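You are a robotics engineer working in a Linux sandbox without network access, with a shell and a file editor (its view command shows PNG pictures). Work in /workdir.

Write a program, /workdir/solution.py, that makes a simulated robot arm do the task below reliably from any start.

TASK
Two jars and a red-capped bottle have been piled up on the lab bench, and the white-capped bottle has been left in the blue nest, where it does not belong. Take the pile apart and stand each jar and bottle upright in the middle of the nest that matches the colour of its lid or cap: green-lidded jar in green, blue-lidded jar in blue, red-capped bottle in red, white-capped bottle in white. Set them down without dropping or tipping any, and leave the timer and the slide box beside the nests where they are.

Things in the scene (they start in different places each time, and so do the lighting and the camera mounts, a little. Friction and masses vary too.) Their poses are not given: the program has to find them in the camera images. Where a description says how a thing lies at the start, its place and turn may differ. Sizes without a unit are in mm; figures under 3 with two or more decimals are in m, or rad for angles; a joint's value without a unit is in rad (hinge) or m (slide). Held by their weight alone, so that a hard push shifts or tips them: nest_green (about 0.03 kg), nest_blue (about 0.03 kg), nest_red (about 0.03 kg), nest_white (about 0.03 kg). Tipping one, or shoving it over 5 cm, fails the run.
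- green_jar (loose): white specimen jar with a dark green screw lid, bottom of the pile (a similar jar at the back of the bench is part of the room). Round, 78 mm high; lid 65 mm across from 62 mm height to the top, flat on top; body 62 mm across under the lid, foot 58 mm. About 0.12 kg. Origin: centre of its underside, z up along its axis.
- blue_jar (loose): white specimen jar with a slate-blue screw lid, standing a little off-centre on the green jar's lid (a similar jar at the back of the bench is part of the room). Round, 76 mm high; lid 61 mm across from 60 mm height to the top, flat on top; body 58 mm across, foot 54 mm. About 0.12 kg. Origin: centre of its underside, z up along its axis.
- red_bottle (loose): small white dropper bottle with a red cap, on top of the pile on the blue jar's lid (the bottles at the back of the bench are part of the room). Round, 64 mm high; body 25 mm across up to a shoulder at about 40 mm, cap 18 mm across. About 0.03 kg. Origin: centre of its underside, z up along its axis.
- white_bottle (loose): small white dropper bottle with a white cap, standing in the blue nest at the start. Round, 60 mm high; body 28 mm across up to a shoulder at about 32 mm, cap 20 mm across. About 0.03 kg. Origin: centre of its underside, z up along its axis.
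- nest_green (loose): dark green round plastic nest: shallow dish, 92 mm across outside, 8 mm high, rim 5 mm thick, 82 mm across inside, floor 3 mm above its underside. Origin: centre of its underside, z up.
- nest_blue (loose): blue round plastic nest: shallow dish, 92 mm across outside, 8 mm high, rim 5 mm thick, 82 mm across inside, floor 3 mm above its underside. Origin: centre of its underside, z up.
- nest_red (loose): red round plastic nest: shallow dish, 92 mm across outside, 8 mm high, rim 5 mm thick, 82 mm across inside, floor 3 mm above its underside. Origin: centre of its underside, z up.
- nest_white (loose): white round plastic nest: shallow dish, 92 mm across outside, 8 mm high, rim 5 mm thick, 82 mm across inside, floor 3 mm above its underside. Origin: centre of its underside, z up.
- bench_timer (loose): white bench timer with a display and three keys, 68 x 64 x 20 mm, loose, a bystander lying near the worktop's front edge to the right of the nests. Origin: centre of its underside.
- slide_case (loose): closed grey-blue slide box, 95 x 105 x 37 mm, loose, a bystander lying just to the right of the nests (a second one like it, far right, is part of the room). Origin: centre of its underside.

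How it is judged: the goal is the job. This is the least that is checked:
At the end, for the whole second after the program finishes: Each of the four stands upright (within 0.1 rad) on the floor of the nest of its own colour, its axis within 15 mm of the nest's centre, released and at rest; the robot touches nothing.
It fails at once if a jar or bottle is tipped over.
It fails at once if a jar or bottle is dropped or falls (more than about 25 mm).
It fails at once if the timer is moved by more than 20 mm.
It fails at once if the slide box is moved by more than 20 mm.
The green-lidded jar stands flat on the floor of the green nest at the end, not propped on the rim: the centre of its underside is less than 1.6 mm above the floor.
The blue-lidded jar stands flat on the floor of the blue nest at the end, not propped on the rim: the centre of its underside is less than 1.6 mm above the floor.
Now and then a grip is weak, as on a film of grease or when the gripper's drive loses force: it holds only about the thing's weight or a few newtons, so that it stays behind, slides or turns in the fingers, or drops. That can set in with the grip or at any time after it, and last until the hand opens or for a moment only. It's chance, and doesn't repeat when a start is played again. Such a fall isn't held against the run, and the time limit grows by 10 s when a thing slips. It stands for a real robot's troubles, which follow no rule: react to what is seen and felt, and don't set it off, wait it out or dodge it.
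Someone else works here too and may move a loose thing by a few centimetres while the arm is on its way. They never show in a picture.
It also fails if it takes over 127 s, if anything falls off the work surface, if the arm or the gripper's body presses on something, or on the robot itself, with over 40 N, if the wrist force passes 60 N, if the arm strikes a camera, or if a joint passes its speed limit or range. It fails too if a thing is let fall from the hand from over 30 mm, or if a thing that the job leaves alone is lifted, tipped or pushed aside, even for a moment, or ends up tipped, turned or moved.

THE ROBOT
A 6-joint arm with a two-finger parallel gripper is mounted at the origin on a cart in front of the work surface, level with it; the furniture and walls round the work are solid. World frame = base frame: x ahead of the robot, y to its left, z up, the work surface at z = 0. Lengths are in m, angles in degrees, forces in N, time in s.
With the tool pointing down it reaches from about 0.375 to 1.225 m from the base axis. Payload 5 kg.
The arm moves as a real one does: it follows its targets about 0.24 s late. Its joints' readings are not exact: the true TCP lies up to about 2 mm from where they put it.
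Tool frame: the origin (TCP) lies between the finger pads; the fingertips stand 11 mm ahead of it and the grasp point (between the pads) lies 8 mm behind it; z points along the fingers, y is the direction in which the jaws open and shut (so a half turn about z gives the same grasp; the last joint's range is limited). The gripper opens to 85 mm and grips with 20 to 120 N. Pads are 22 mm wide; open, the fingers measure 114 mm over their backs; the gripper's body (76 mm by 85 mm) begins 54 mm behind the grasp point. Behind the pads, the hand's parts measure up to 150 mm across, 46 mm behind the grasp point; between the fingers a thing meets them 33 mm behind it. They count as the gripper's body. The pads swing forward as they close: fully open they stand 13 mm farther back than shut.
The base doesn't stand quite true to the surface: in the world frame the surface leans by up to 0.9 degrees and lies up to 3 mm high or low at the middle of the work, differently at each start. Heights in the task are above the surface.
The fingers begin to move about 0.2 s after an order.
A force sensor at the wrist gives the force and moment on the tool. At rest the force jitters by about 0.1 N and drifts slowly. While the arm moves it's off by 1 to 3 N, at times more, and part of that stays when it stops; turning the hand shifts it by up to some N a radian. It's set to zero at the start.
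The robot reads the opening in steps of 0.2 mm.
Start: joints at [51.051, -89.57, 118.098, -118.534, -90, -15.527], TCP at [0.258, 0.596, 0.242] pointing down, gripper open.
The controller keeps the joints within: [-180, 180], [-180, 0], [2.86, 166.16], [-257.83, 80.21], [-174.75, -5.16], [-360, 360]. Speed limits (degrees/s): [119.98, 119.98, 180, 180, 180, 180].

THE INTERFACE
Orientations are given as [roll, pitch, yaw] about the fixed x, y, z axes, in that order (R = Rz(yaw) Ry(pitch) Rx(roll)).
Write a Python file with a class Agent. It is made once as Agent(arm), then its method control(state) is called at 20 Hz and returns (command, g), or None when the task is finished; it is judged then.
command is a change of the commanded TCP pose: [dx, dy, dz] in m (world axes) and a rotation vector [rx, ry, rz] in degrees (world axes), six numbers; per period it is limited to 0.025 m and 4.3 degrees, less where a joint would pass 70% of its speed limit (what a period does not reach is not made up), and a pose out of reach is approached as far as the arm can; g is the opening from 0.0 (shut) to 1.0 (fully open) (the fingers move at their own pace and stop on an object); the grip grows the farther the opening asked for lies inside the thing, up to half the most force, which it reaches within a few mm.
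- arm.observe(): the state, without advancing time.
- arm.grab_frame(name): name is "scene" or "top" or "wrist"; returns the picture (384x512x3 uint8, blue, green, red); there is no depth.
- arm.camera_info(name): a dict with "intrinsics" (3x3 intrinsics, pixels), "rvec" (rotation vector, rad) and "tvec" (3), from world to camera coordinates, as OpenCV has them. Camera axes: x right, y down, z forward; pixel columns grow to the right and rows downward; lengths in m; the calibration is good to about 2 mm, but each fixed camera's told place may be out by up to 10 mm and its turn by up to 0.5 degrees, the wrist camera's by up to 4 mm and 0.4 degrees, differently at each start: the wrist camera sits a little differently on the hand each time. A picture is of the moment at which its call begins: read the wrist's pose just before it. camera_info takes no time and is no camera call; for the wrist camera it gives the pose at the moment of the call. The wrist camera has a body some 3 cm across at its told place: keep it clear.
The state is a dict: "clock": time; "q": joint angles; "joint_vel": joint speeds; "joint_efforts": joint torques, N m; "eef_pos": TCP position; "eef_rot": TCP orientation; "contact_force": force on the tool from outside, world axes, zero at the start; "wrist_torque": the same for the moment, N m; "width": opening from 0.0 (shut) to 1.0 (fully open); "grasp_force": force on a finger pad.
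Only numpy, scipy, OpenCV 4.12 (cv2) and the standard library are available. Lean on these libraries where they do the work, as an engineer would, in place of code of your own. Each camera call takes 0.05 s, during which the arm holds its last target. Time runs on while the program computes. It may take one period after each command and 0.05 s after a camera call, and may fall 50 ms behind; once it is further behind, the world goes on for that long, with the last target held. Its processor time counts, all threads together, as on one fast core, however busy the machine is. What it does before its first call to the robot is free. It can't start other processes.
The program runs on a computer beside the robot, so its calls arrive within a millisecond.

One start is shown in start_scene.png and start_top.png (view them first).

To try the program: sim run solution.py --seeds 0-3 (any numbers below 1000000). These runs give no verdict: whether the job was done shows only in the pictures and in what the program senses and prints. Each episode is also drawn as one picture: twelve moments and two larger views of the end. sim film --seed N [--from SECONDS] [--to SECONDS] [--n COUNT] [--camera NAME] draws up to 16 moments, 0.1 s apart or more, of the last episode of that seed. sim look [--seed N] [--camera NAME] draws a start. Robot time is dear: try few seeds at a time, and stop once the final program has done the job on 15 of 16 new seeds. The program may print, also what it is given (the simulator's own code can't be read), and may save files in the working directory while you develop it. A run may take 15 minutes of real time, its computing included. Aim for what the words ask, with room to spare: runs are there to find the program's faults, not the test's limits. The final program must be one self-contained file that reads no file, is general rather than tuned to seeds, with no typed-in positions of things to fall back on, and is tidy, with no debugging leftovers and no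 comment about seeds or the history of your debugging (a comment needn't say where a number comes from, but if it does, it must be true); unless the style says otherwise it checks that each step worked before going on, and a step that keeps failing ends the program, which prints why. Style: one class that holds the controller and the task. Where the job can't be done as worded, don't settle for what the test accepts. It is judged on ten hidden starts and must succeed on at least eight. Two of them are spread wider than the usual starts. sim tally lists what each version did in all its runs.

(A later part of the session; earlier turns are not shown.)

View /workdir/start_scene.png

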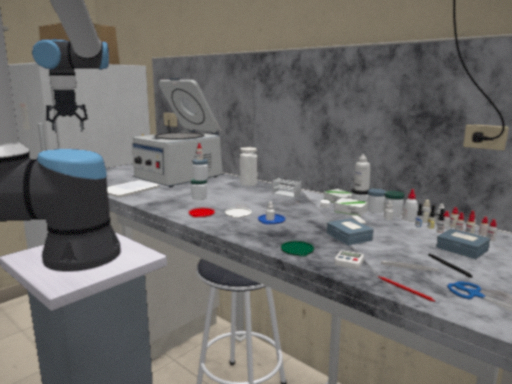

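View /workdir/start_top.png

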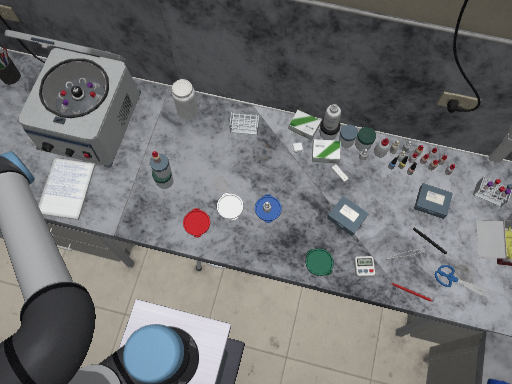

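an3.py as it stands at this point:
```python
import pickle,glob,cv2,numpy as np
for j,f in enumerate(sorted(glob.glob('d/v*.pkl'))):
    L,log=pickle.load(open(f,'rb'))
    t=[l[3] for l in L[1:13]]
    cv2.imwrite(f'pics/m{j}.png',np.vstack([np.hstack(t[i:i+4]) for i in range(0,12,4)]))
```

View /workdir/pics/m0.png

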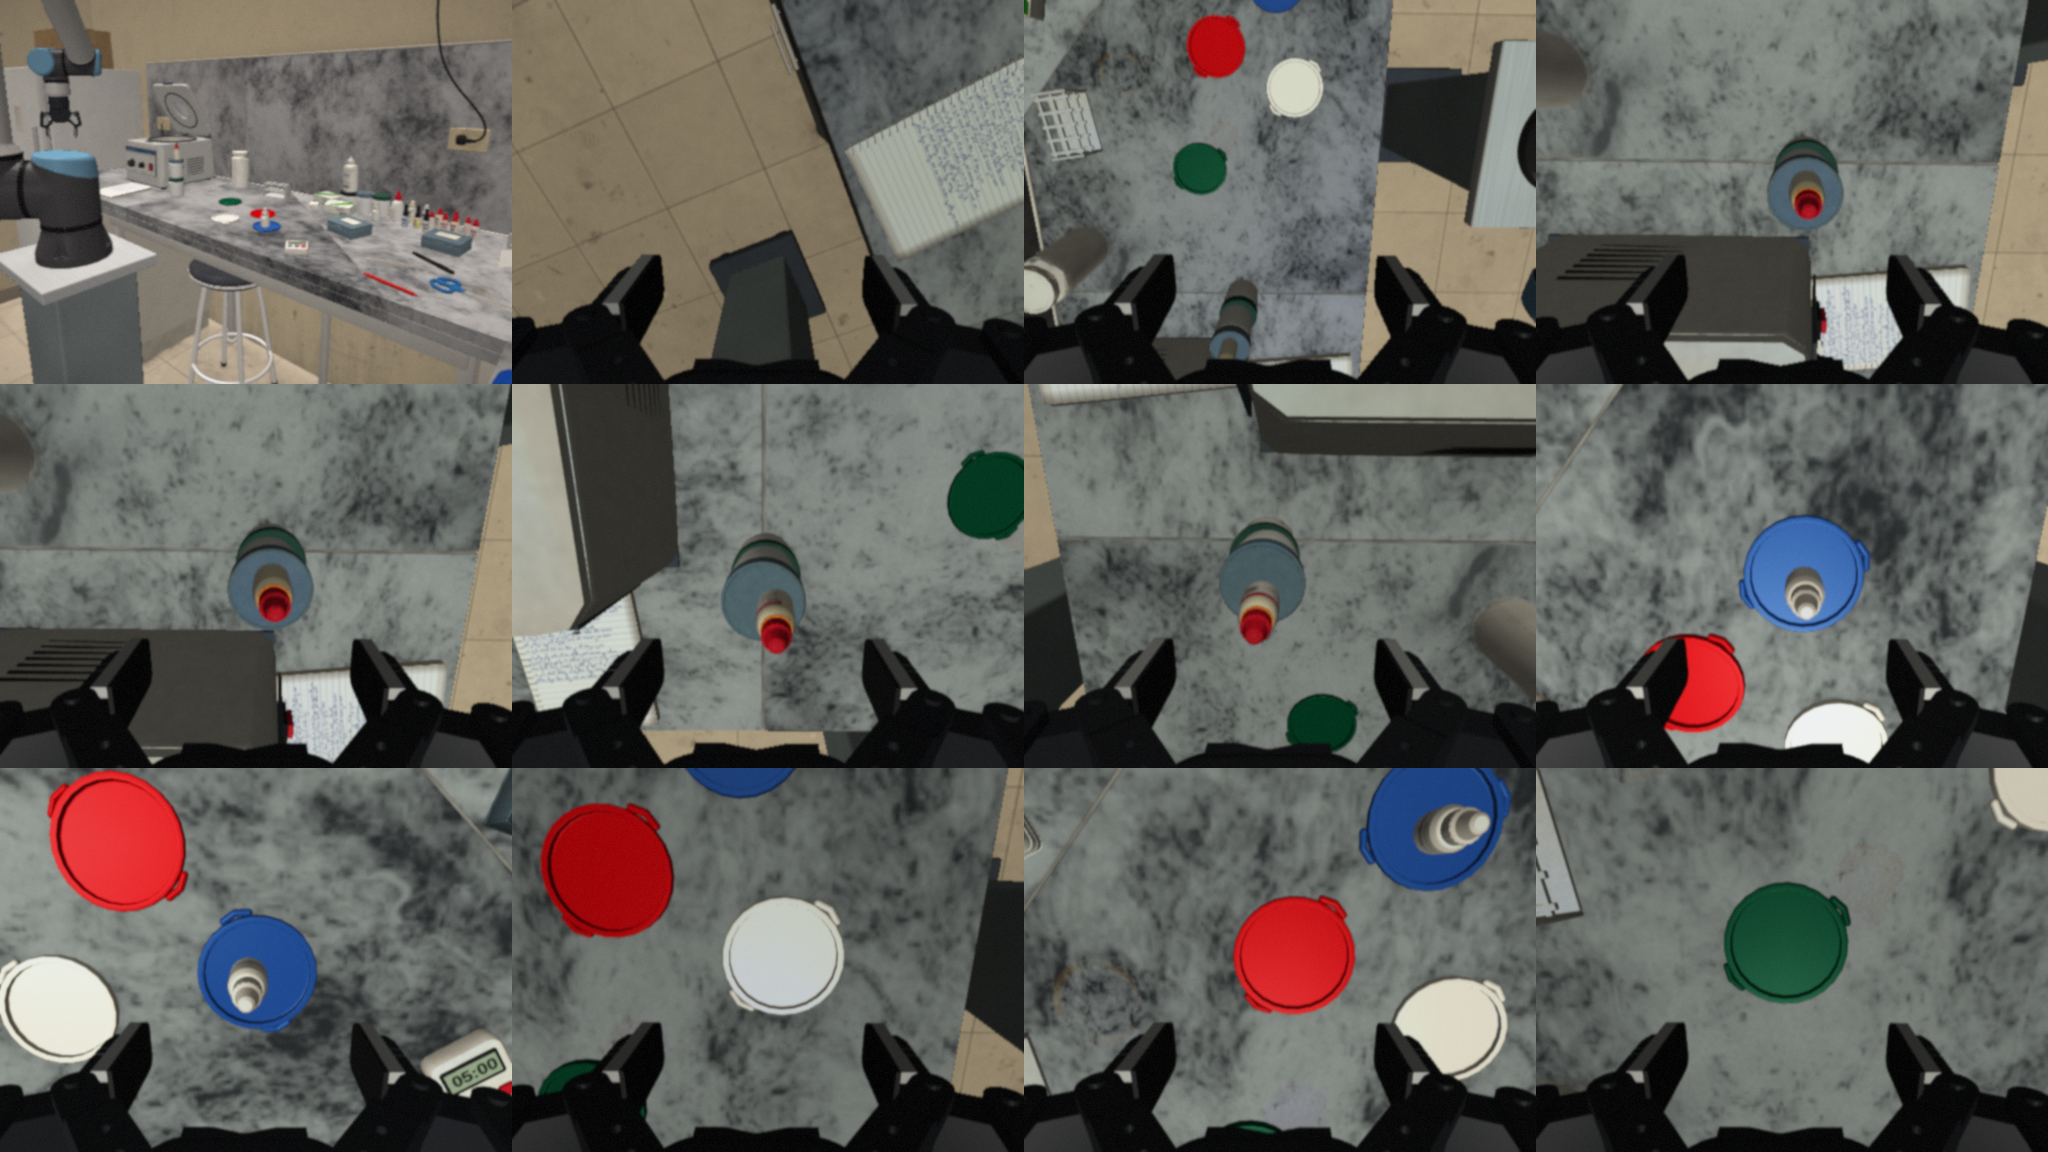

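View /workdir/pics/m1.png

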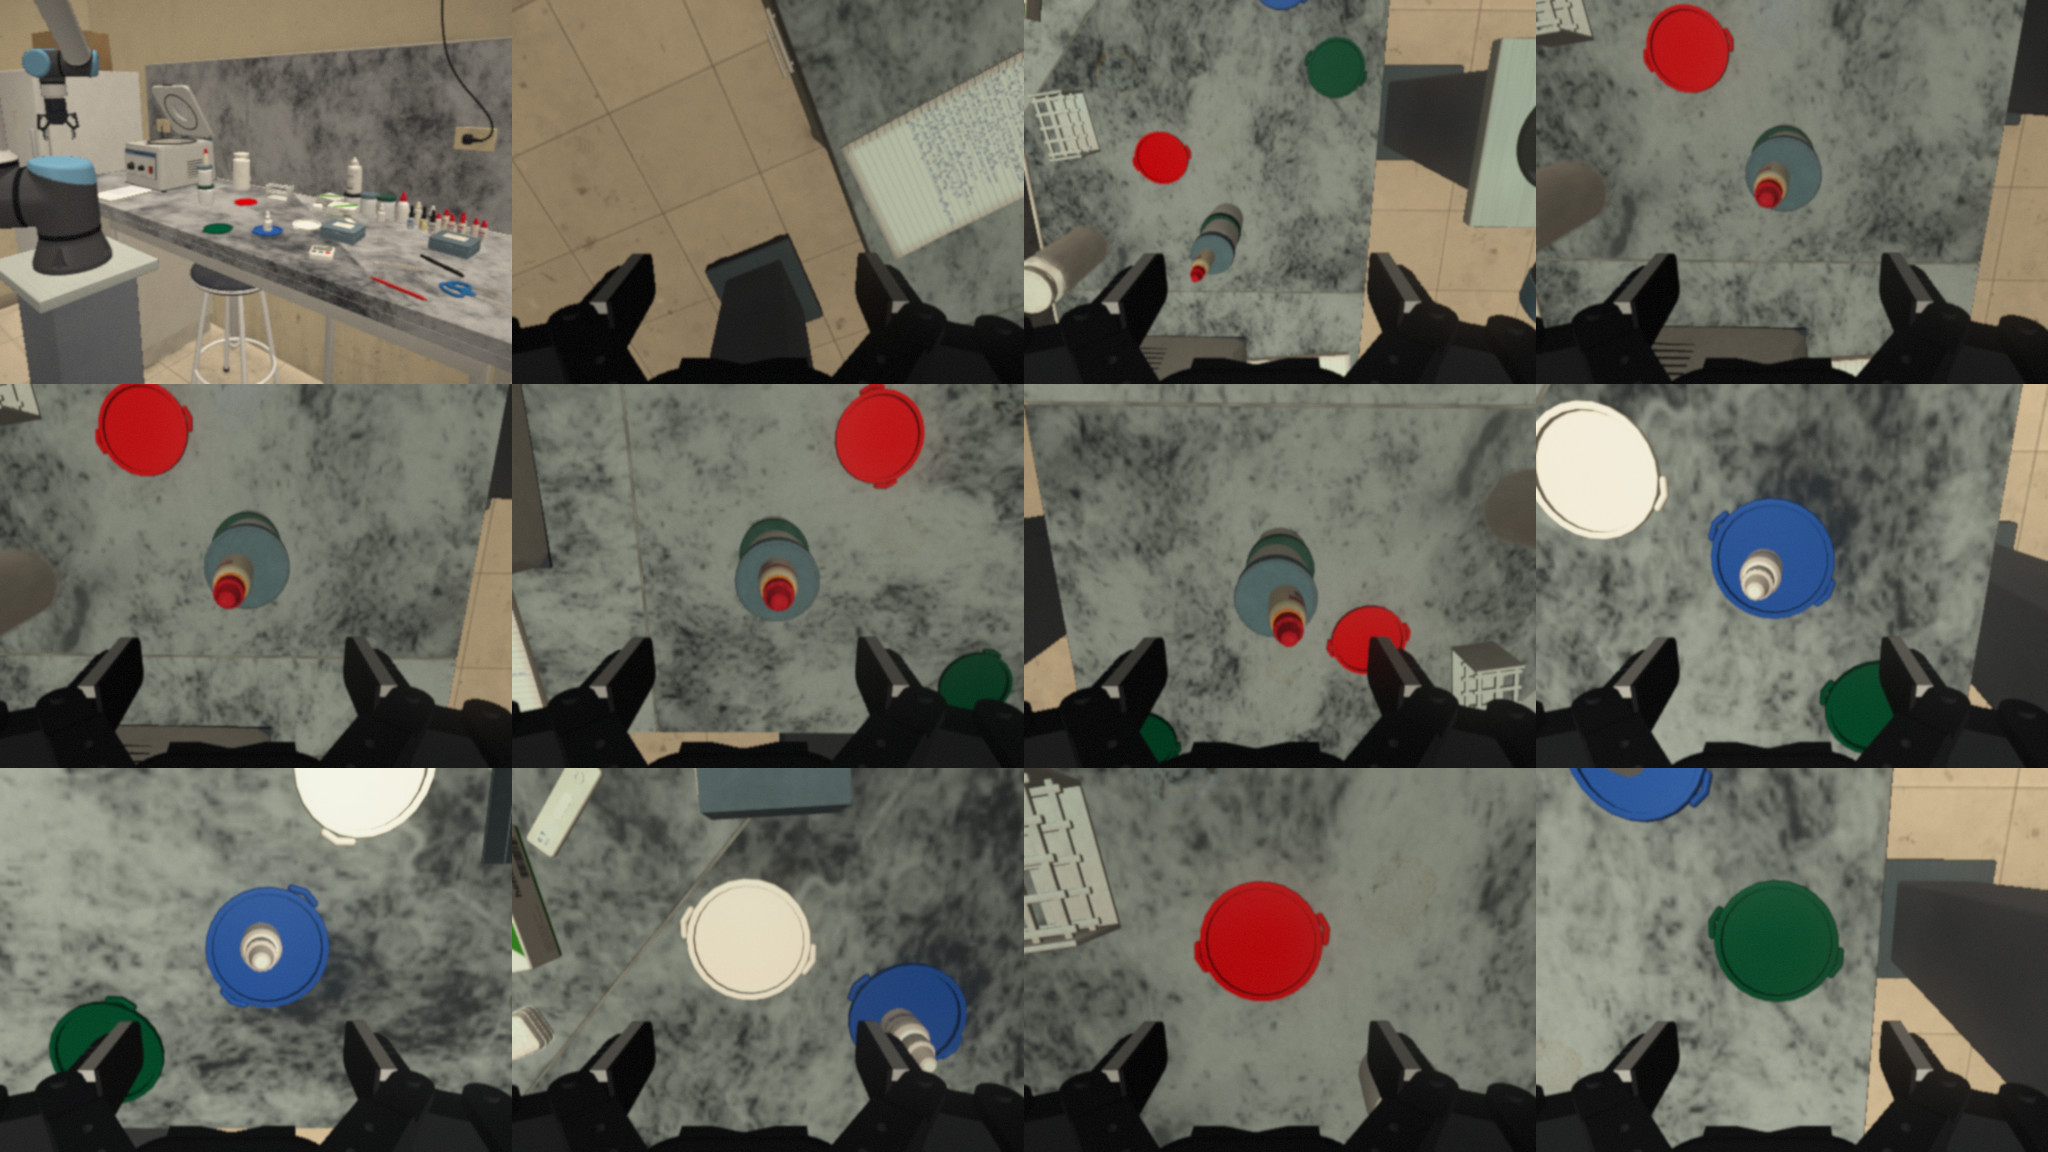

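```bash
cd /workdir; cat > an3.py <<'E'
import pickle,glob,cv2,numpy as np
F=[pickle.load(open(f,'rb'))[0] for f in sorted(glob.glob('d/v*.pkl'))]
def c(j,i,x,y,r=60): return cv2.resize(cv2.getRectSubPix(F[j][i][3],(2*r,2*r),(x,y)),(480,480),interpolation=cv2.INTER_CUBIC)
t=[c(0,5,270,195),c(0,6,265,215),c(0,7,240,210),c(1,3,185,240,50),c(0,8,268,195),c(0,11,430,62),c(1,10,395,255),c(1,8,245,185)]
cv2.imwrite(f'pics/m.png',np.vstack([np.hstack(t[i:i+4]) for i in range(0,8,4)]))
L,log=pickle.load(open(sorted(glob.glob('d/v*.pkl'))[0],'rb'))
np.set_printoptions(precision=4,suppress=True,linewidth=150)
for st,p,g in log[60:135]: print(round(st['clock'],2),p,st['eef_pos'],st['contact_force'])
E
python3 an3.py
```

View /workdir/pics/m.png

```text
3.15 [0.4926 0.0182 0.4437] [0.4807 0.05   0.4328] [-0.7944 -0.3094  0.456 ]
3.2 [0.4945 0.0135 0.4453] [0.4835 0.0427 0.4353] [-1.5489 -0.301   0.2571]
3.25 [0.4962 0.0095 0.4467] [0.4862 0.0359 0.4377] [-1.5516 -0.2386  0.1448]
3.3 [0.4975 0.0061 0.4479] [0.4886 0.0297 0.4398] [-1.0501 -0.6236  0.2424]
3.35 [0.4986 0.0035 0.4488] [0.4908 0.0241 0.4418] [-0.7753 -0.5227  0.4725]
3.4 [0.4994 0.0016 0.4495] [0.4927 0.0191 0.4435] [-1.2378 -0.0606  0.227 ]
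3.45 [0.4998 0.0004 0.4499] [0.4944 0.0147 0.445 ] [-1.4121  0.2885  0.1688]
3.5 [ 0.5  -0.    0.45] [0.4959 0.011  0.4462] [-1.2262  0.0044  0.2621]
3.55 [ 0.5  -0.    0.45] [0.497  0.008  0.4473] [-0.9258  0.0989  0.1133]
3.6 [ 0.5  -0.    0.45] [0.4979 0.0057 0.4481] [-1.3081 -0.0248  0.3625]
3.65 [ 0.5  -0.    0.45] [0.4985 0.0039 0.4487] [-1.2167 -0.1891 -0.0214]
3.7 [ 0.5  -0.    0.45] [0.499  0.0027 0.4491] [-1.3213  0.0053  0.168 ]
3.75 [ 0.5  -0.    0.45] [0.4993 0.0019 0.4494] [-1.4988  0.332   0.2272]
3.8 [ 0.5  -0.    0.45] [0.4996 0.0013 0.4496] [-1.2611  0.4305  0.3014]
3.85 [ 0.5  -0.    0.45] [0.4997 0.0009 0.4497] [-1.4252  0.4455  0.2798]
3.9 [ 0.5  -0.    0.45] [0.4998 0.0006 0.4498] [-1.3685  0.3806  0.1091]
3.95 [ 0.5  -0.    0.45] [0.4999 0.0004 0.4499] [-1.294   0.4762  0.1636]
4.0 [ 0.5  -0.    0.45] [0.4999 0.0003 0.4499] [-1.2813  0.5174  0.0826]
4.1 [0.5002 0.0007 0.4496] [0.5    0.0001 0.45  ] [-1.2872  0.2462 -0.0226]
4.15 [0.5008 0.0029 0.4483] [0.5    0.0002 0.4499] [-1.4143  0.3399  0.1318]
4.2 [0.5019 0.0064 0.4463] [0.5001 0.0004 0.4498] [-1.5445  0.0737  0.2726]
4.25 [0.5032 0.0112 0.4435] [0.5004 0.0012 0.4494] [-1.4032 -0.0528  0.2084]
4.3 [0.5049 0.0172 0.4401] [0.5008 0.0026 0.4486] [-1.243  -0.2902  0.2559]
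4.35 [0.507  0.0242 0.436 ] [0.5015 0.0049 0.4472] [-1.6781 -0.3301  0.2369]
4.4 [0.5093 0.0322 0.4313] [0.5026 0.0081 0.4453] [-1.8121 -0.4322  0.2171]
4.45 [0.5118 0.0411 0.4262] [0.5038 0.0124 0.4429] [-1.5025 -0.0559  0.4063]
4.5 [0.5146 0.0508 0.4206] [0.5054 0.0176 0.4398] [-2.181   0.1789  1.0593]
4.55 [0.5176 0.0612 0.4145] [0.5073 0.0239 0.4362] [-1.5289 -0.1964  0.1872]
4.6 [0.5208 0.0722 0.4081] [0.5095 0.031  0.432 ] [-1.3483 -0.4502  0.6239]
4.65 [0.5242 0.0838 0.4014] [0.512  0.0391 0.4273] [-1.4314 -0.7153  0.7935]
4.7 [0.5276 0.0958 0.3944] [0.5147 0.0479 0.4222] [-1.4841 -0.6602  0.9303]
4.75 [0.5312 0.1082 0.3873] [0.5177 0.0575 0.4166] [-1.1788 -0.3083  0.3848]
4.8 [0.5348 0.1209 0.3799] [0.5208 0.0677 0.4106] [-1.1606  0.2024 -0.0109]
4.85 [0.5385 0.1337 0.3725] [0.5241 0.0785 0.4043] [-1.2812  0.3821 -0.2392]
4.9 [0.5423 0.1466 0.365 ] [0.5275 0.0899 0.3977] [-1.4959 -0.3094  0.0787]
4.95 [0.546  0.1596 0.3575] [0.531  0.1016 0.391 ] [-1.4923  0.0095 -0.3237]
5.0 [0.5497 0.1724 0.3501] [0.5346 0.1137 0.3839] [-1.8826 -0.3004 -1.3308]
5.05 [0.5533 0.1851 0.3427] [0.5382 0.126  0.3768] [-1.9674  0.1652 -0.2595]
5.1 [0.5569 0.1975 0.3356] [0.5419 0.1384 0.3696] [-0.6938 -0.4718 -0.8448]
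5.15 [0.5604 0.2095 0.3286] [0.5456 0.151  0.3623] [-1.8077 -0.3804 -0.3084]
5.2 [0.5637 0.2211 0.3219] [0.5492 0.1635 0.3551] [-1.0994  0.1734 -0.9093]
5.25 [0.5669 0.2321 0.3155] [0.5527 0.1759 0.3479] [-0.7473  0.6193  0.0882]
5.3 [0.5699 0.2425 0.3094] [0.5562 0.1881 0.3409] [-1.4746  0.5408 -0.7123]
5.35 [0.5727 0.2522 0.3038] [0.5596 0.2    0.334 ] [-1.2393  0.6078 -0.4926]
5.4 [0.5752 0.2611 0.2987] [0.5628 0.2116 0.3273] [-1.5131  1.3176 -0.1173]
5.45 [0.5776 0.2691 0.294 ] [0.5659 0.2226 0.3209] [-1.371   0.1737 -0.2617]
5.5 [0.5796 0.2761 0.2899] [0.5688 0.2331 0.3149] [-2.1036  0.4858 -0.3488]
5.55 [0.5813 0.2821 0.2865] [0.5714 0.243  0.3092] [-1.6641  0.7472 -0.1342]
5.6 [0.5827 0.2869 0.2837] [0.5739 0.2521 0.3039] [-1.3567  1.3875  0.1155]
5.65 [0.5837 0.2904 0.2817] [0.5761 0.2603 0.2991] [-1.3073  1.0072 -0.6026]
5.7 [0.5843 0.2926 0.2804] [0.578  0.2677 0.2948] [-0.8139  0.8    -0.2163]
5.75 [0.5845 0.2933 0.28  ] [0.5797 0.274  0.2911] [-0.893   0.5767 -0.3259]
5.8 [0.5845 0.2933 0.28  ] [0.581  0.2792 0.2881] [-0.9589  0.8334 -0.4628]
5.85 [0.5845 0.2933 0.28  ] [0.582  0.2833 0.2857] [-1.3609  0.427  -0.2635]
5.9 [0.5845 0.2933 0.28  ] [0.5828 0.2863 0.284 ] [-1.1135  0.4619 -0.1991]
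5.95 [0.5845 0.2933 0.28  ] [0.5833 0.2884 0.2827] [-1.4122  0.5839 -0.3478]
6.0 [0.5845 0.2933 0.28  ] [0.5837 0.29   0.2818] [-1.2732  0.3888 -0.1818]
6.05 [0.5845 0.2933 0.28  ] [0.5839 0.291  0.2813] [-1.6381  0.4817  0.199 ]
6.1 [0.5845 0.2933 0.28  ] [0.5841 0.2918 0.2808] [-1.3152  0.4252 -0.0843]
6.15 [0.5845 0.2933 0.28  ] [0.5843 0.2923 0.2806] [-1.3147  0.4671  0.02  ]
6.2 [0.5845 0.2933 0.28  ] [0.5843 0.2926 0.2804] [-1.09    0.3185 -0.0639]
6.25 [0.5845 0.2933 0.28  ] [0.5844 0.2928 0.2803] [-1.2071  0.0211 -0.0281]
6.35 [0.5845 0.2933 0.2787] [0.5845 0.2931 0.2801] [-1.2535  0.2436  0.1146]
6.4 [0.5845 0.2933 0.2753] [0.5845 0.2932 0.28  ] [-1.4185 -0.0194  0.2217]
6.45 [0.5845 0.2933 0.2705] [0.5846 0.2932 0.2796] [-1.2491  0.0857  0.6619]
6.5 [0.5845 0.2933 0.265 ] [0.5846 0.2933 0.2784] [-1.4006 -0.0433  0.5439]
6.55 [0.5845 0.2933 0.2595] [0.5847 0.2933 0.2764] [-0.9911  0.2231  0.5437]
6.6 [0.5845 0.2933 0.2547] [0.5847 0.2933 0.2735] [-1.5563 -0.2105  0.3803]
6.65 [0.5845 0.2933 0.2513] [0.5847 0.2933 0.2699] [-1.4119 -0.0204 -0.1231]
6.7 [0.5845 0.2933 0.25  ] [0.5847 0.2933 0.2659] [-0.9775  0.4755 -0.2711]
6.75 [0.5845 0.2933 0.25  ] [0.5846 0.2933 0.262 ] [-0.8031  0.4859 -0.2299]
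6.8 [0.5845 0.2933 0.25  ] [0.5846 0.2933 0.2587] [-0.7481  0.5073 -0.4332]
6.85 [0.5845 0.2933 0.25  ] [0.5845 0.2933 0.2561] [-1.0707  0.1988 -0.0611]
6.9 [0.5845 0.2933 0.25  ] [0.5845 0.2933 0.2542] [-1.382   0.2526 -0.0879]
6.95 [0.5845 0.2933 0.25  ] [0.5845 0.2933 0.2529] [-1.2524  0.3101 -0.1472]
```

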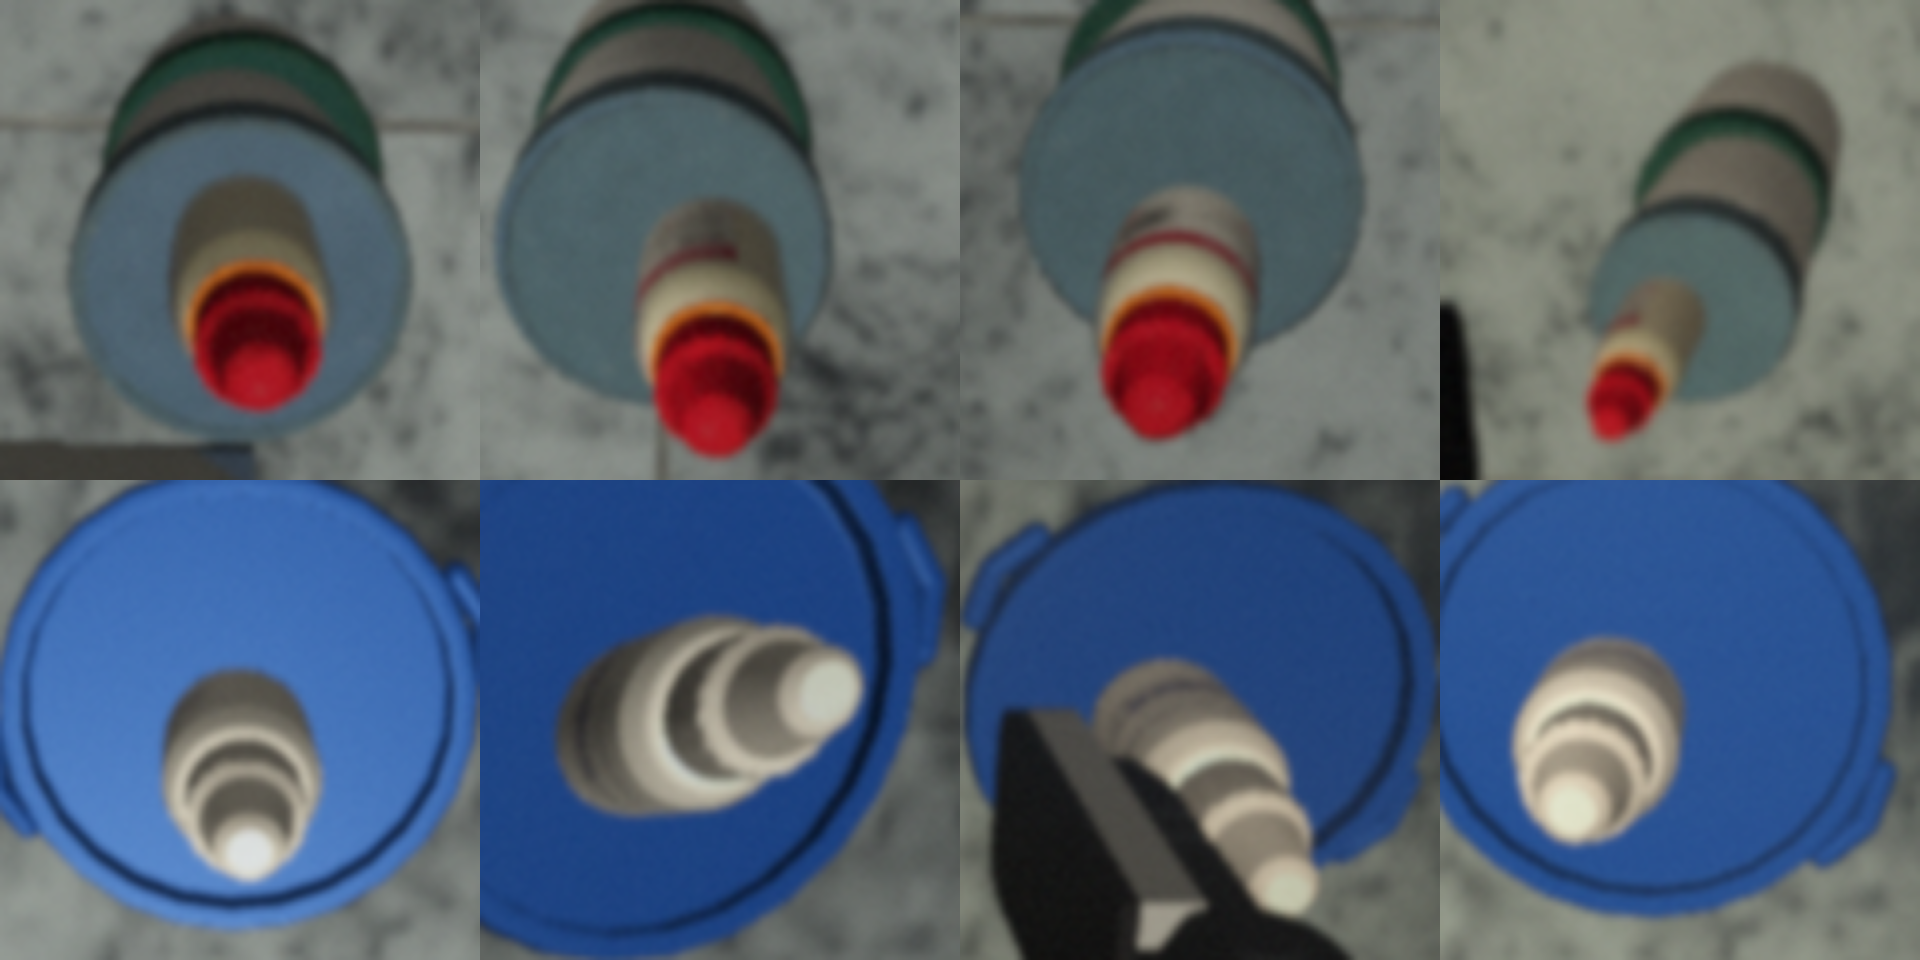

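```bash
cd /workdir; cat > solution.py <<'E'
"""Take a pile of jars and bottles apart and stand each in the nest of its colour.

The fixed cameras give rough places. The wrist camera, whose mount is calibrated on the
fingertips, measures each thing and nest just before the hand acts on it, by fitting the
outline of its known shape. Things are set down by touch and checked afterwards.
"""
from types import SimpleNamespace

import cv2
import numpy as np
from scipy.optimize import least_squares
from scipy.spatial.transform import Rotation

MM = 1e-3
PERIOD = 0.05
UP = np.array([0.0, 0.0, 1.0])

# Shapes are stacks of rings (radius, height). "outlines" are the parts whose edges are
# fitted, each with the colour it shows; "grip" is the height of the grasp point.
THINGS = {
    "red": SimpleNamespace(
        radius=12.5 * MM, height=64 * MM, grip=36 * MM, opening=60 * MM,
        outlines=[("any", [(12, 0), (12.5, 2), (12.5, 38), (9, 52), (4, 64)]),
                  ("red", [(9, 44), (9, 52), (4, 64)])]),
    "white": SimpleNamespace(
        radius=14 * MM, height=60 * MM, grip=32 * MM, opening=60 * MM,
        outlines=[("pale", [(13.5, 0), (14, 2), (14, 30), (9.5, 47), (4.5, 60)])]),
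    "blue": SimpleNamespace(
        radius=30.5 * MM, height=76 * MM, grip=54 * MM, opening=85 * MM,
        outlines=[("slate", [(30.5, 60), (30.5, 75), (29.5, 76)])]),
    "green": SimpleNamespace(
        radius=32.5 * MM, height=78 * MM, grip=56 * MM, opening=85 * MM,
        outlines=[("green", [(32.5, 62), (32.5, 77), (31.5, 78)])]),
}
NEST_RINGS = [(46, 0), (46, 8)]
NEST_RADIUS = 46 * MM
NEST_FLOOR = 3 * MM
WORK_AREA = np.array([[0.30, -0.48], [0.82, 0.40]])

FULL_OPENING = 85 * MM
GRASP_BEHIND_TCP = 8 * MM


class Agent:
    def __init__(self, arm):
        self.arm = arm
        self.mount_error = np.zeros(3)

    # ------------------------------------------------------------------ cameras

    def take_picture(self, camera="wrist"):
        """A picture with its camera's pose and, for the wrist camera, the tool's."""
        state = self.arm.observe()
        info = self.arm.camera_info(camera)
        image = self.arm.grab_frame(camera).astype(np.float32)
        rot = Rotation.from_rotvec(np.ravel(info["rvec"])).as_matrix()
        tool = Rotation.from_euler("xyz", state["eef_rot"], degrees=True).as_matrix()
        centre = -rot.T @ np.ravel(info["tvec"])
        view = SimpleNamespace(
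            image=image, centre=centre, matrix=np.asarray(info["intrinsics"]) @ rot, tool=tool,
            tcp=np.array(state["eef_pos"]), free=np.ones(image.shape[:2], np.float32))
        if camera == "wrist":
            view.centre = centre + tool @ self.mount_error
            self.mask_hand(view, state["width"] * FULL_OPENING)
        return view

    @staticmethod
    def project(view, points):
        rays = (points - view.centre) @ view.matrix.T
        return rays[..., :2] / rays[..., 2:]

    @staticmethod
    def sample(image, pixels):
        """Interpolated values at a 2-D array of pixel positions; zero outside the image."""
        return cv2.remap(image, pixels.astype(np.float32), None, cv2.INTER_LINEAR)

    def mask_out(self, view, points, border):
        hull = cv2.convexHull(np.round(self.project(view, points)).astype(np.int32))
        cv2.fillConvexPoly(view.free, hull, 0)
        cv2.polylines(view.free, [hull], True, 0, 2 * border)

    def mask_hand(self, view, width):
        """Mark the part of a wrist picture that the fingers and the palm cover."""
        tip = 11 * MM - self.pad_setback(width)
        for side in (-1, 1):
            pad = [(x, side * (width / 2 + y), tip - z)
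                   for x in (-0.011, 0.011) for y in (0, 0.009) for z in (0, 0.04)]
            links = [(x, side * y, z) for x in (-0.02, 0.016)
                     for y, z in ((width / 2, tip - 0.04), (width / 2 + 0.02, tip - 0.032),
                                  (width / 2 + 0.035, tip - 0.05), (0.07, -0.08), (0.008, -0.07))]
            for part in (pad, links):
                self.mask_out(view, view.tcp + np.array(part) @ view.tool.T, 2)
        view.free[352:] = 0

    @staticmethod
    def pad_setback(width):
        """How far the pads stand behind their shut position."""
        return 13 * MM * (width / FULL_OPENING) ** 2.5

    def calibrate_mount(self):
        """Find the wrist camera's true place on the hand from the open pads' edges."""
        view = self.take_picture()
        tip = 11 * MM - self.pad_setback(FULL_OPENING)
        corners = np.array([(0.011, 0.049, tip), (0.011, 0.0425, tip),
                            (-0.011, 0.0425, tip), (-0.011, 0.0425, tip - 0.015)])
        steps = np.linspace(0.2, 0.8, 8)[:, None]
        points, normals = [], []
        for side in (-1, 1):
            chain = view.tcp + (corners * [1, side, 1]) @ view.tool.T
            for start, end in zip(chain, chain[1:]):
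                du, dv = self.project(view, end) - self.project(view, start)
                points.append(start + steps * (end - start))
                normals.append(np.tile(side * np.array([-dv, du]) / np.hypot(du, dv), (8, 1)))
        points, normals = np.vstack(points), np.vstack(normals)
        grey = view.image.mean(axis=2)
        shift = np.zeros(3)
        for reach in (14, 5, 3):
            offsets = np.arange(-reach, reach + 0.1, 0.25)
            pixels = self.project(view, points + shift)[:, None] + offsets[:, None] * normals[:, None]
            step = 1.2 * normals[:, None]
            rise = self.sample(grey, pixels + step) - self.sample(grey, pixels - step)
            edges = pixels[np.arange(len(points)), rise.argmax(axis=1)]
            fit = least_squares(
                lambda s: np.sum((self.project(view, points + s) - edges) * normals, axis=1),
                shift, loss="soft_l1", f_scale=0.5, x_scale=MM)
            shift = fit.x
        if np.median(np.abs(fit.fun)) > 1 or np.linalg.norm(shift) > 10 * MM:
            raise RuntimeError("the wrist camera does not see the fingertips where they should be")
        self.mount_error = -view.tool.T @ shift

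    # ------------------------------------------------------------------ finding things

    @staticmethod
    def colour_match(bgr, colour):
        """How well pixels agree with a named colour, from 0 to 1."""
        blue, green, red = np.moveaxis(np.log(bgr + 10), -1, 0)
        if colour == "red":
            margin = red - np.maximum(green, blue) - 0.4
        elif colour == "green":
            margin = np.minimum(green - red - 0.25, green - blue + 0.05)
        elif colour == "blue":
            margin = np.minimum(blue - red - 0.5, blue - green - 0.2)
        elif colour == "slate":
            margin = np.minimum(np.minimum(blue - red - 0.1, 0.75 - blue + red), blue - green + 0.15)
        elif colour == "pale":
            margin = 0.35 - np.abs(blue - red + 0.1)
        elif colour == "white":
            margin = np.minimum(0.35 - np.abs(blue - red + 0.05), green - np.log(140))
        else:
            margin = np.ones_like(red)
        return np.clip(0.5 + margin / 0.2, 0, 1)

    def edge_evidence(self, inside, outside, colour):
        """How much pixel pairs look like the edge of a part of this colour, from 0 to 1."""
        blue, green, red = np.moveaxis(np.log((inside + 10) / (outside + 10)), -1, 0)
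        if colour == "white":
            contrast = np.maximum(green, 0) / 0.3
        else:
            contrast = (np.abs(blue - red) + np.abs(green - red)) / 0.25
            contrast += np.abs(green) / (0.5 if colour in ("pale", "any") else 1.5)
        return np.minimum(contrast, 1) * self.colour_match(inside, colour)

    @staticmethod
    def ring_points(rings, base, axis=UP):
        angles = np.linspace(0, 2 * np.pi, 48, endpoint=False)[:, None]
        across = np.cross(axis, [0.6, 0.48, 0.64])
        across /= np.linalg.norm(across)
        circle = np.cos(angles) * across + np.sin(angles) * np.cross(axis, across)
        return base + np.vstack([r * circle + h * axis for r, h in rings]) * MM

    def outline(self, view, rings, base, axis=UP, count=60):
        """Evenly spread points of a part's outline, and their outward normals in the picture."""
        points = self.ring_points(rings, base, axis)
        pixels = self.project(view, points)
        hull = cv2.convexHull(pixels.astype(np.float32), returnPoints=False).ravel()
        hull = np.append(hull, hull[0])
        sides = np.diff(pixels[hull], axis=0)
        lengths = np.linalg.norm(sides, axis=1)
        ends = np.cumsum(lengths)
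        along = (np.arange(count) + 0.5) * ends[-1] / count
        side = np.searchsorted(ends, along)
        back = ((ends[side] - along) / lengths[side])[:, None]
        normals = sides[side, ::-1] * [1, -1] / lengths[side, None]
        return back * points[hull[side]] + (1 - back) * points[hull[side + 1]], normals

    def support(self, view, outlines, base, shifts, axis=UP, gap=2.5):
        """For each shift of a shape: the edge evidence on its outline, and the share in sight."""
        evidence, seen = [], []
        for colour, rings in outlines:
            points, normals = self.outline(view, rings, base, axis)
            pixels = self.project(view, points + shifts[:, None])
            inside, outside = pixels - gap * normals, pixels + gap * normals
            free = self.sample(view.free, outside) * self.sample(view.free, inside)
            evidence.append(free * self.edge_evidence(
                self.sample(view.image, inside), self.sample(view.image, outside), colour))
            seen.append(free)
        return np.hstack(evidence).mean(axis=1), np.hstack(seen).mean(axis=1)

    def refine(self, view, outlines, base, height_spread, axis=UP):
        """Move a shape onto the edges near its outline, holding it loosely at its height."""
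        height = base[2]
        for reach in (4, 2.5, 2):
            offsets = np.arange(-reach, reach + 0.1, 0.25)[:, None]
            found = []
            for colour, rings in outlines:
                points, normals = self.outline(view, rings, base, axis)
                pixels = self.project(view, points)[:, None] + offsets * normals[:, None]
                step = normals[:, None]
                inside, outside = (self.sample(view.image, pixels + k * step) for k in (-2.5, 2.5))
                weight = self.edge_evidence(inside, outside, colour) * self.sample(view.free, pixels)
                slope = self.sample(view.image, pixels + step) - self.sample(view.image, pixels - step)
                if colour not in ("white", "pale", "any"):
                    slope -= 0.8 * slope.mean(axis=2, keepdims=True)
                best = np.arange(len(points)), (np.linalg.norm(slope, axis=2) * weight).argmax(axis=1)
                found.append((points - base, normals, pixels[best], weight[best]))
            points, normals, edges, weight = (np.concatenate(column) for column in zip(*found))

            def residuals(place):
                misses = np.sum((self.project(view, points + place) - edges) * normals, axis=1)
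                return np.append(weight * misses, (place[2] - height) / height_spread)

            base = least_squares(residuals, base, x_scale=MM, loss=self.edge_loss, max_nfev=12).x
        return base

    @staticmethod
    def edge_loss(squares):
        """Cauchy loss on the edge misses, plain squares on the last residual, the prior."""
        scaled = 1 + squares / 0.5
        loss = np.array([0.5 * np.log(scaled), 1 / scaled, -2 / scaled ** 2])
        loss[:, -1] = squares[-1], 1, 0
        return loss

    def locate(self, view, outlines, guess, reach=0.06, height_spread=1.5 * MM):
        """The base of an upright shape near a guess, with the fit's quality and the share seen."""
        base = np.array(guess, float)
        for span, pitch, gap in ((reach, 3 * MM, 3.5), (6 * MM, 1 * MM, 2.5)):
            ticks = np.arange(-span, span + pitch / 2, pitch)
            shifts = np.stack(np.meshgrid(ticks, ticks, [0.0]), axis=-1).reshape(-1, 3)
            evidence, seen = self.support(view, outlines, base, shifts, gap=gap)
            base = base + shifts[np.argmax(evidence / (seen + 0.15))]
        base = self.refine(view, outlines, base, height_spread)
        evidence, seen = self.support(view, outlines, base, np.zeros((1, 3)))
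        return base, evidence[0] / max(seen[0], 0.01), seen[0]

    def survey(self):
        """Rough places of the nests and the pile, from the two fixed cameras."""
        top, scene = self.take_picture("top"), self.take_picture("scene")
        pitch = 4 * MM
        xs, ys = (np.arange(low, high, pitch) for low, high in WORK_AREA.T)
        grid = np.stack(np.meshgrid(xs, ys, [0.0], indexing="ij"), axis=-1)[:, :, 0]

        def layer(view, image, height):
            return self.sample(image, self.project(view, grid + height * UP))

        distance = np.hypot(*np.mgrid[-16:17, -16:17]) * pitch
        disc = distance < NEST_RADIUS - pitch
        rim = (distance > NEST_RADIUS + pitch) & (distance < NEST_RADIUS + 4 * pitch)
        kernel = disc / disc.sum() - rim / rim.sum()
        nests = {}
        for colour in THINGS:
            image = self.colour_match(top.image, colour)
            if colour == "white":
                image = image * top.image.min(axis=2) / 128
            score = cv2.filter2D(layer(top, image, 5 * MM), -1, kernel)
            if score.max() < 0.35:
                raise RuntimeError(f"no {colour} nest in sight")
            nests[colour] = grid[np.unravel_index(score.argmax(), score.shape)]

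        def patch(view, colour, height, size):
            """Small patches of a colour at a height, widened by the camera's uncertainty."""
            match = self.colour_match(view.image, colour)
            match -= cv2.morphologyEx(match, cv2.MORPH_OPEN, np.ones((size, size)))
            return layer(view, cv2.GaussianBlur(match, (0, 0), 4), height)

        jars = THINGS["green"].height + THINGS["blue"].height
        cap = jars + 0.85 * THINGS["red"].height
        lid = 0.9 * THINGS["green"].height
        score = (patch(top, "red", cap, 13) * (patch(scene, "red", cap, 7) + 0.002)
                 * (patch(top, "green", lid, 15) + patch(scene, "green", lid, 7) + 0.002))
        self.dbg = score
        if score.max() < 1e-5:
            raise RuntimeError("no pile in sight")
        return nests, grid[np.unravel_index(score.argmax(), score.shape)]
E
cat > off.py <<'E'
import pickle,glob,cv2,numpy as np,time
from solution import *
np.set_printoptions(precision=4,suppress=True,linewidth=150)
class Arm:
    def __init__(s): s.c={}
    def observe(s): return s.st
    def camera_info(s,n): return s.c[n][0]
    def grab_frame(s,n): return s.c[n][1]
if __name__=='__main__':
  E=[]
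  for f in sorted(glob.glob('d/p*.pkl')):
    D=pickle.load(open(f,'rb')); arm=Arm(); arm.st=D['st']; arm.c=D
    a=Agent(arm); t=time.time(); a.calibrate_mount(); n,p=a.survey(); E.append(a.mount_error)
    s=a.dbg.copy(); i,j=np.unravel_index(s.argmax(),s.shape); m=s.max(); s[max(i-15,0):i+15,max(j-15,0):j+15]=0
    print(a.mount_error*1e3,[v[:2] for v in n.values()],p[:2],'%.1e %.1e'%(m,s.max()),round(time.time()-t,2))
  print(np.mean(E,0),np.std(E,0))
  out=[]
  for f in sorted(glob.glob('d/v*.pkl')):
    L,_=pickle.load(open(f,'rb')); arm=Arm(); arm.st=L[2][1]; arm.c={n:L[i][2:] for i,n in enumerate(['top','scene','wrist'])}
    a=Agent(arm); a.calibrate_mount(); n,p=a.survey(); print(a.mount_error)
    for tag,st,c,im in L[4:]:
        arm.st=st; arm.c['wrist']=(c,im); v=a.take_picture(); im=(im*(0.6+0.4*v.free[...,None])+40*(1-v.free[...,None])).astype(np.uint8); im=cv2.resize(im,None,fx=2,fy=2)
        if tag=='pile': J=[('bluejar',THINGS['blue'].outlines,p+.078*UP),('redb',THINGS['red'].outlines,p+.154*UP)]
        else: J=[(tag,[(tag,NEST_RINGS)],n[tag])]+([('whiteb',THINGS['white'].outlines,n[tag]+.003*UP)] if tag=='blue' else [])
        for nm,o,g in J:
            t=time.time(); b,q,s=a.locate(v,o,g,height_spread=.003); print(nm,b,round(q,2),round(s,2),round(time.time()-t,3))
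            for col,r in o:
                for px in a.project(v,a.outline(v,r,b)[0]): cv2.circle(im,tuple(np.round(px*2+.5).astype(int)),1,(0,255,255),-1)
        out.append(im[200:720,250:770])
  cv2.imwrite('pics/m.png',np.vstack([np.hstack([out[i] for i in r]) for r in ([1,2,4,5],[6,8,10,13])]))
E
python3 off.py
```

View /workdir/pics/m.png

```text
Traceback (most recent call last):
  File "/workdir/off.py", line 13, in <module>
    a=Agent(arm); t=time.time(); a.calibrate_mount(); n,p=a.survey(); E.append(a.mount_error)
                                 ~~~~~~~~~~~~~~~~~^^
  File "/workdir/solution.py", line 128, in calibrate_mount
    raise RuntimeError("the wrist camera does not see the fingertips where they should be")
RuntimeError: the wrist camera does not see the fingertips where they should be
```

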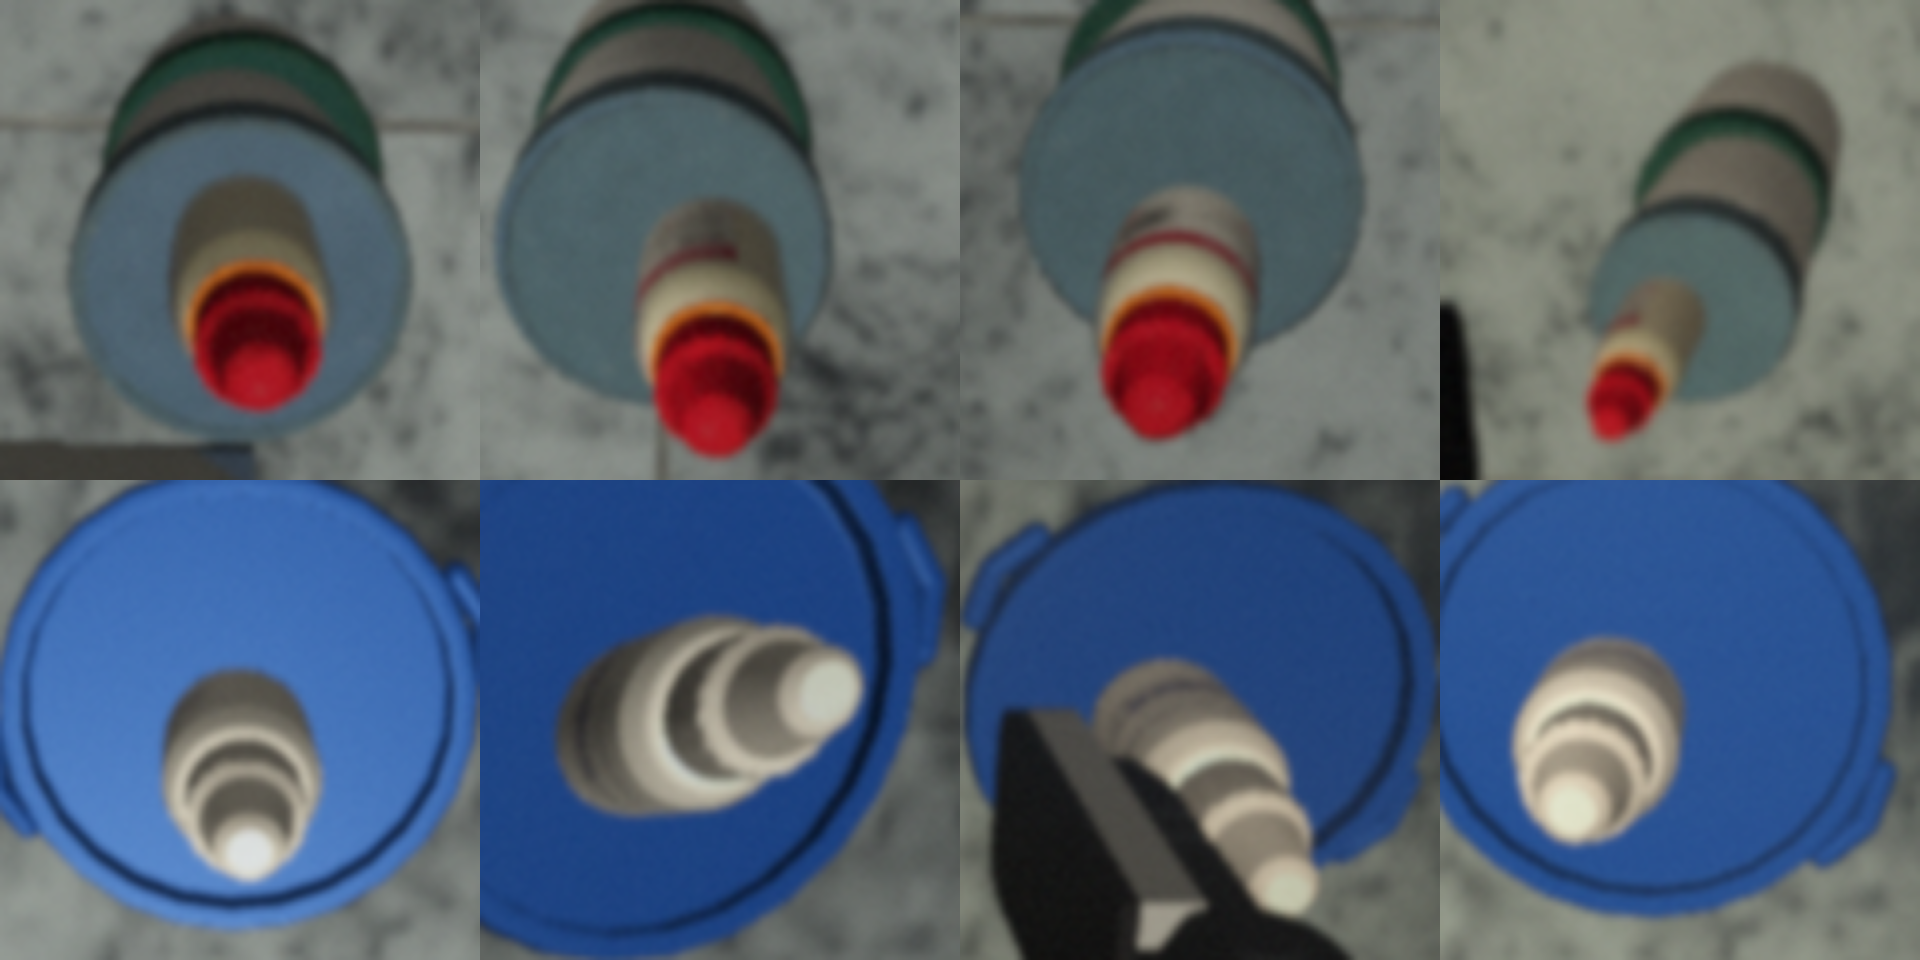

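```bash
cd /workdir; sed -i 's/        if np.median(np.abs(fit.fun)) > 1 or/        self.dbg = (view, points, shift, edges, fit)\n&/' solution.py; cat > an4.py <<'E'
from off import *
o=[]
for f in sorted(glob.glob('d/p*.pkl')):
    D=pickle.load(open(f,'rb')); arm=Arm(); arm.st=D['st']; arm.c=D
    a=Agent(arm)
    try: a.calibrate_mount()
    except RuntimeError: pass
    v,p,s,e,fit=a.dbg; print(-v.tool.T@s*1e3, np.median(abs(fit.fun)), fit.fun.reshape(6,8).mean(1))
    im=cv2.resize(D['wrist'][1],None,fx=4,fy=4)
    for P,c in((a.project(v,p),(0,0,255)),(e,(0,255,0)),(a.project(v,p+s),(255,255,0))):
        for px in P: cv2.circle(im,tuple(np.round(px*4+1.5).astype(int)),2,c,-1)
    o.append(im[920:1320,300:1700])
cv2.imwrite('pics/m.png',np.vstack(o[:3]))
E
python3 an4.py
```

View /workdir/pics/m.png

```text
[ 3.23   -0.3555  1.937 ] 1.056667524904487 [ 0.6632 -0.6501  2.1462  0.2259 -0.4961  1.226 ]
[0.2441 0.0298 4.1786] 0.8183100389127342 [ 0.9323 -0.5697  2.0643  0.0885 -0.5997  1.7966]
[1.9929 2.8441 2.8725] 1.2616993699724295 [ 1.4267 -0.4827  1.8151 -0.542  -0.4903  1.535 ]
[ 2.5647 -1.0495  3.5929] 1.0342341613170405 [ 1.3636 -0.4508  1.6865 -0.0114 -0.6417  1.9596]
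[-0.265   0.1423 -0.6082] 0.9339014880496034 [ 0.9942 -0.5313  1.4458  0.0566 -0.6236  1.8125]
[ 0.6121 -1.0036  5.2318] 0.7754252083516706 [ 0.9887 -0.5     1.859   0.0825 -0.5589  2.1039]
[-2.1807 -0.7724  0.6989] 0.7233817653004397 [ 0.1609 -0.5432  2.2902  0.5984 -0.4975  1.7088]
[0.6518 1.2784 3.2263] 0.9671240022980994 [ 1.2171 -0.4719  1.8428 -0.1891 -0.5115  1.9312]
[1.5247 1.535  3.0646] 0.8463204088280378 [ 0.3442 -0.5337  2.5314  0.5942 -0.4819  1.405 ]
[2.8874 2.7106 0.522 ] 1.044259448023031 [ 1.0443 -0.5341  1.9457 -0.1432 -0.5554  1.7721]
[ 0.3857 -1.4205  3.3873] 0.5771778699652508 [ 0.2555 -0.5987  1.7738  0.3492 -0.5547  1.4926]
[ 3.1773 -1.0004  1.0321] 0.7783723127879131 [ 0.5632 -0.4939  1.6319  0.4383 -0.4956  0.8924]
```

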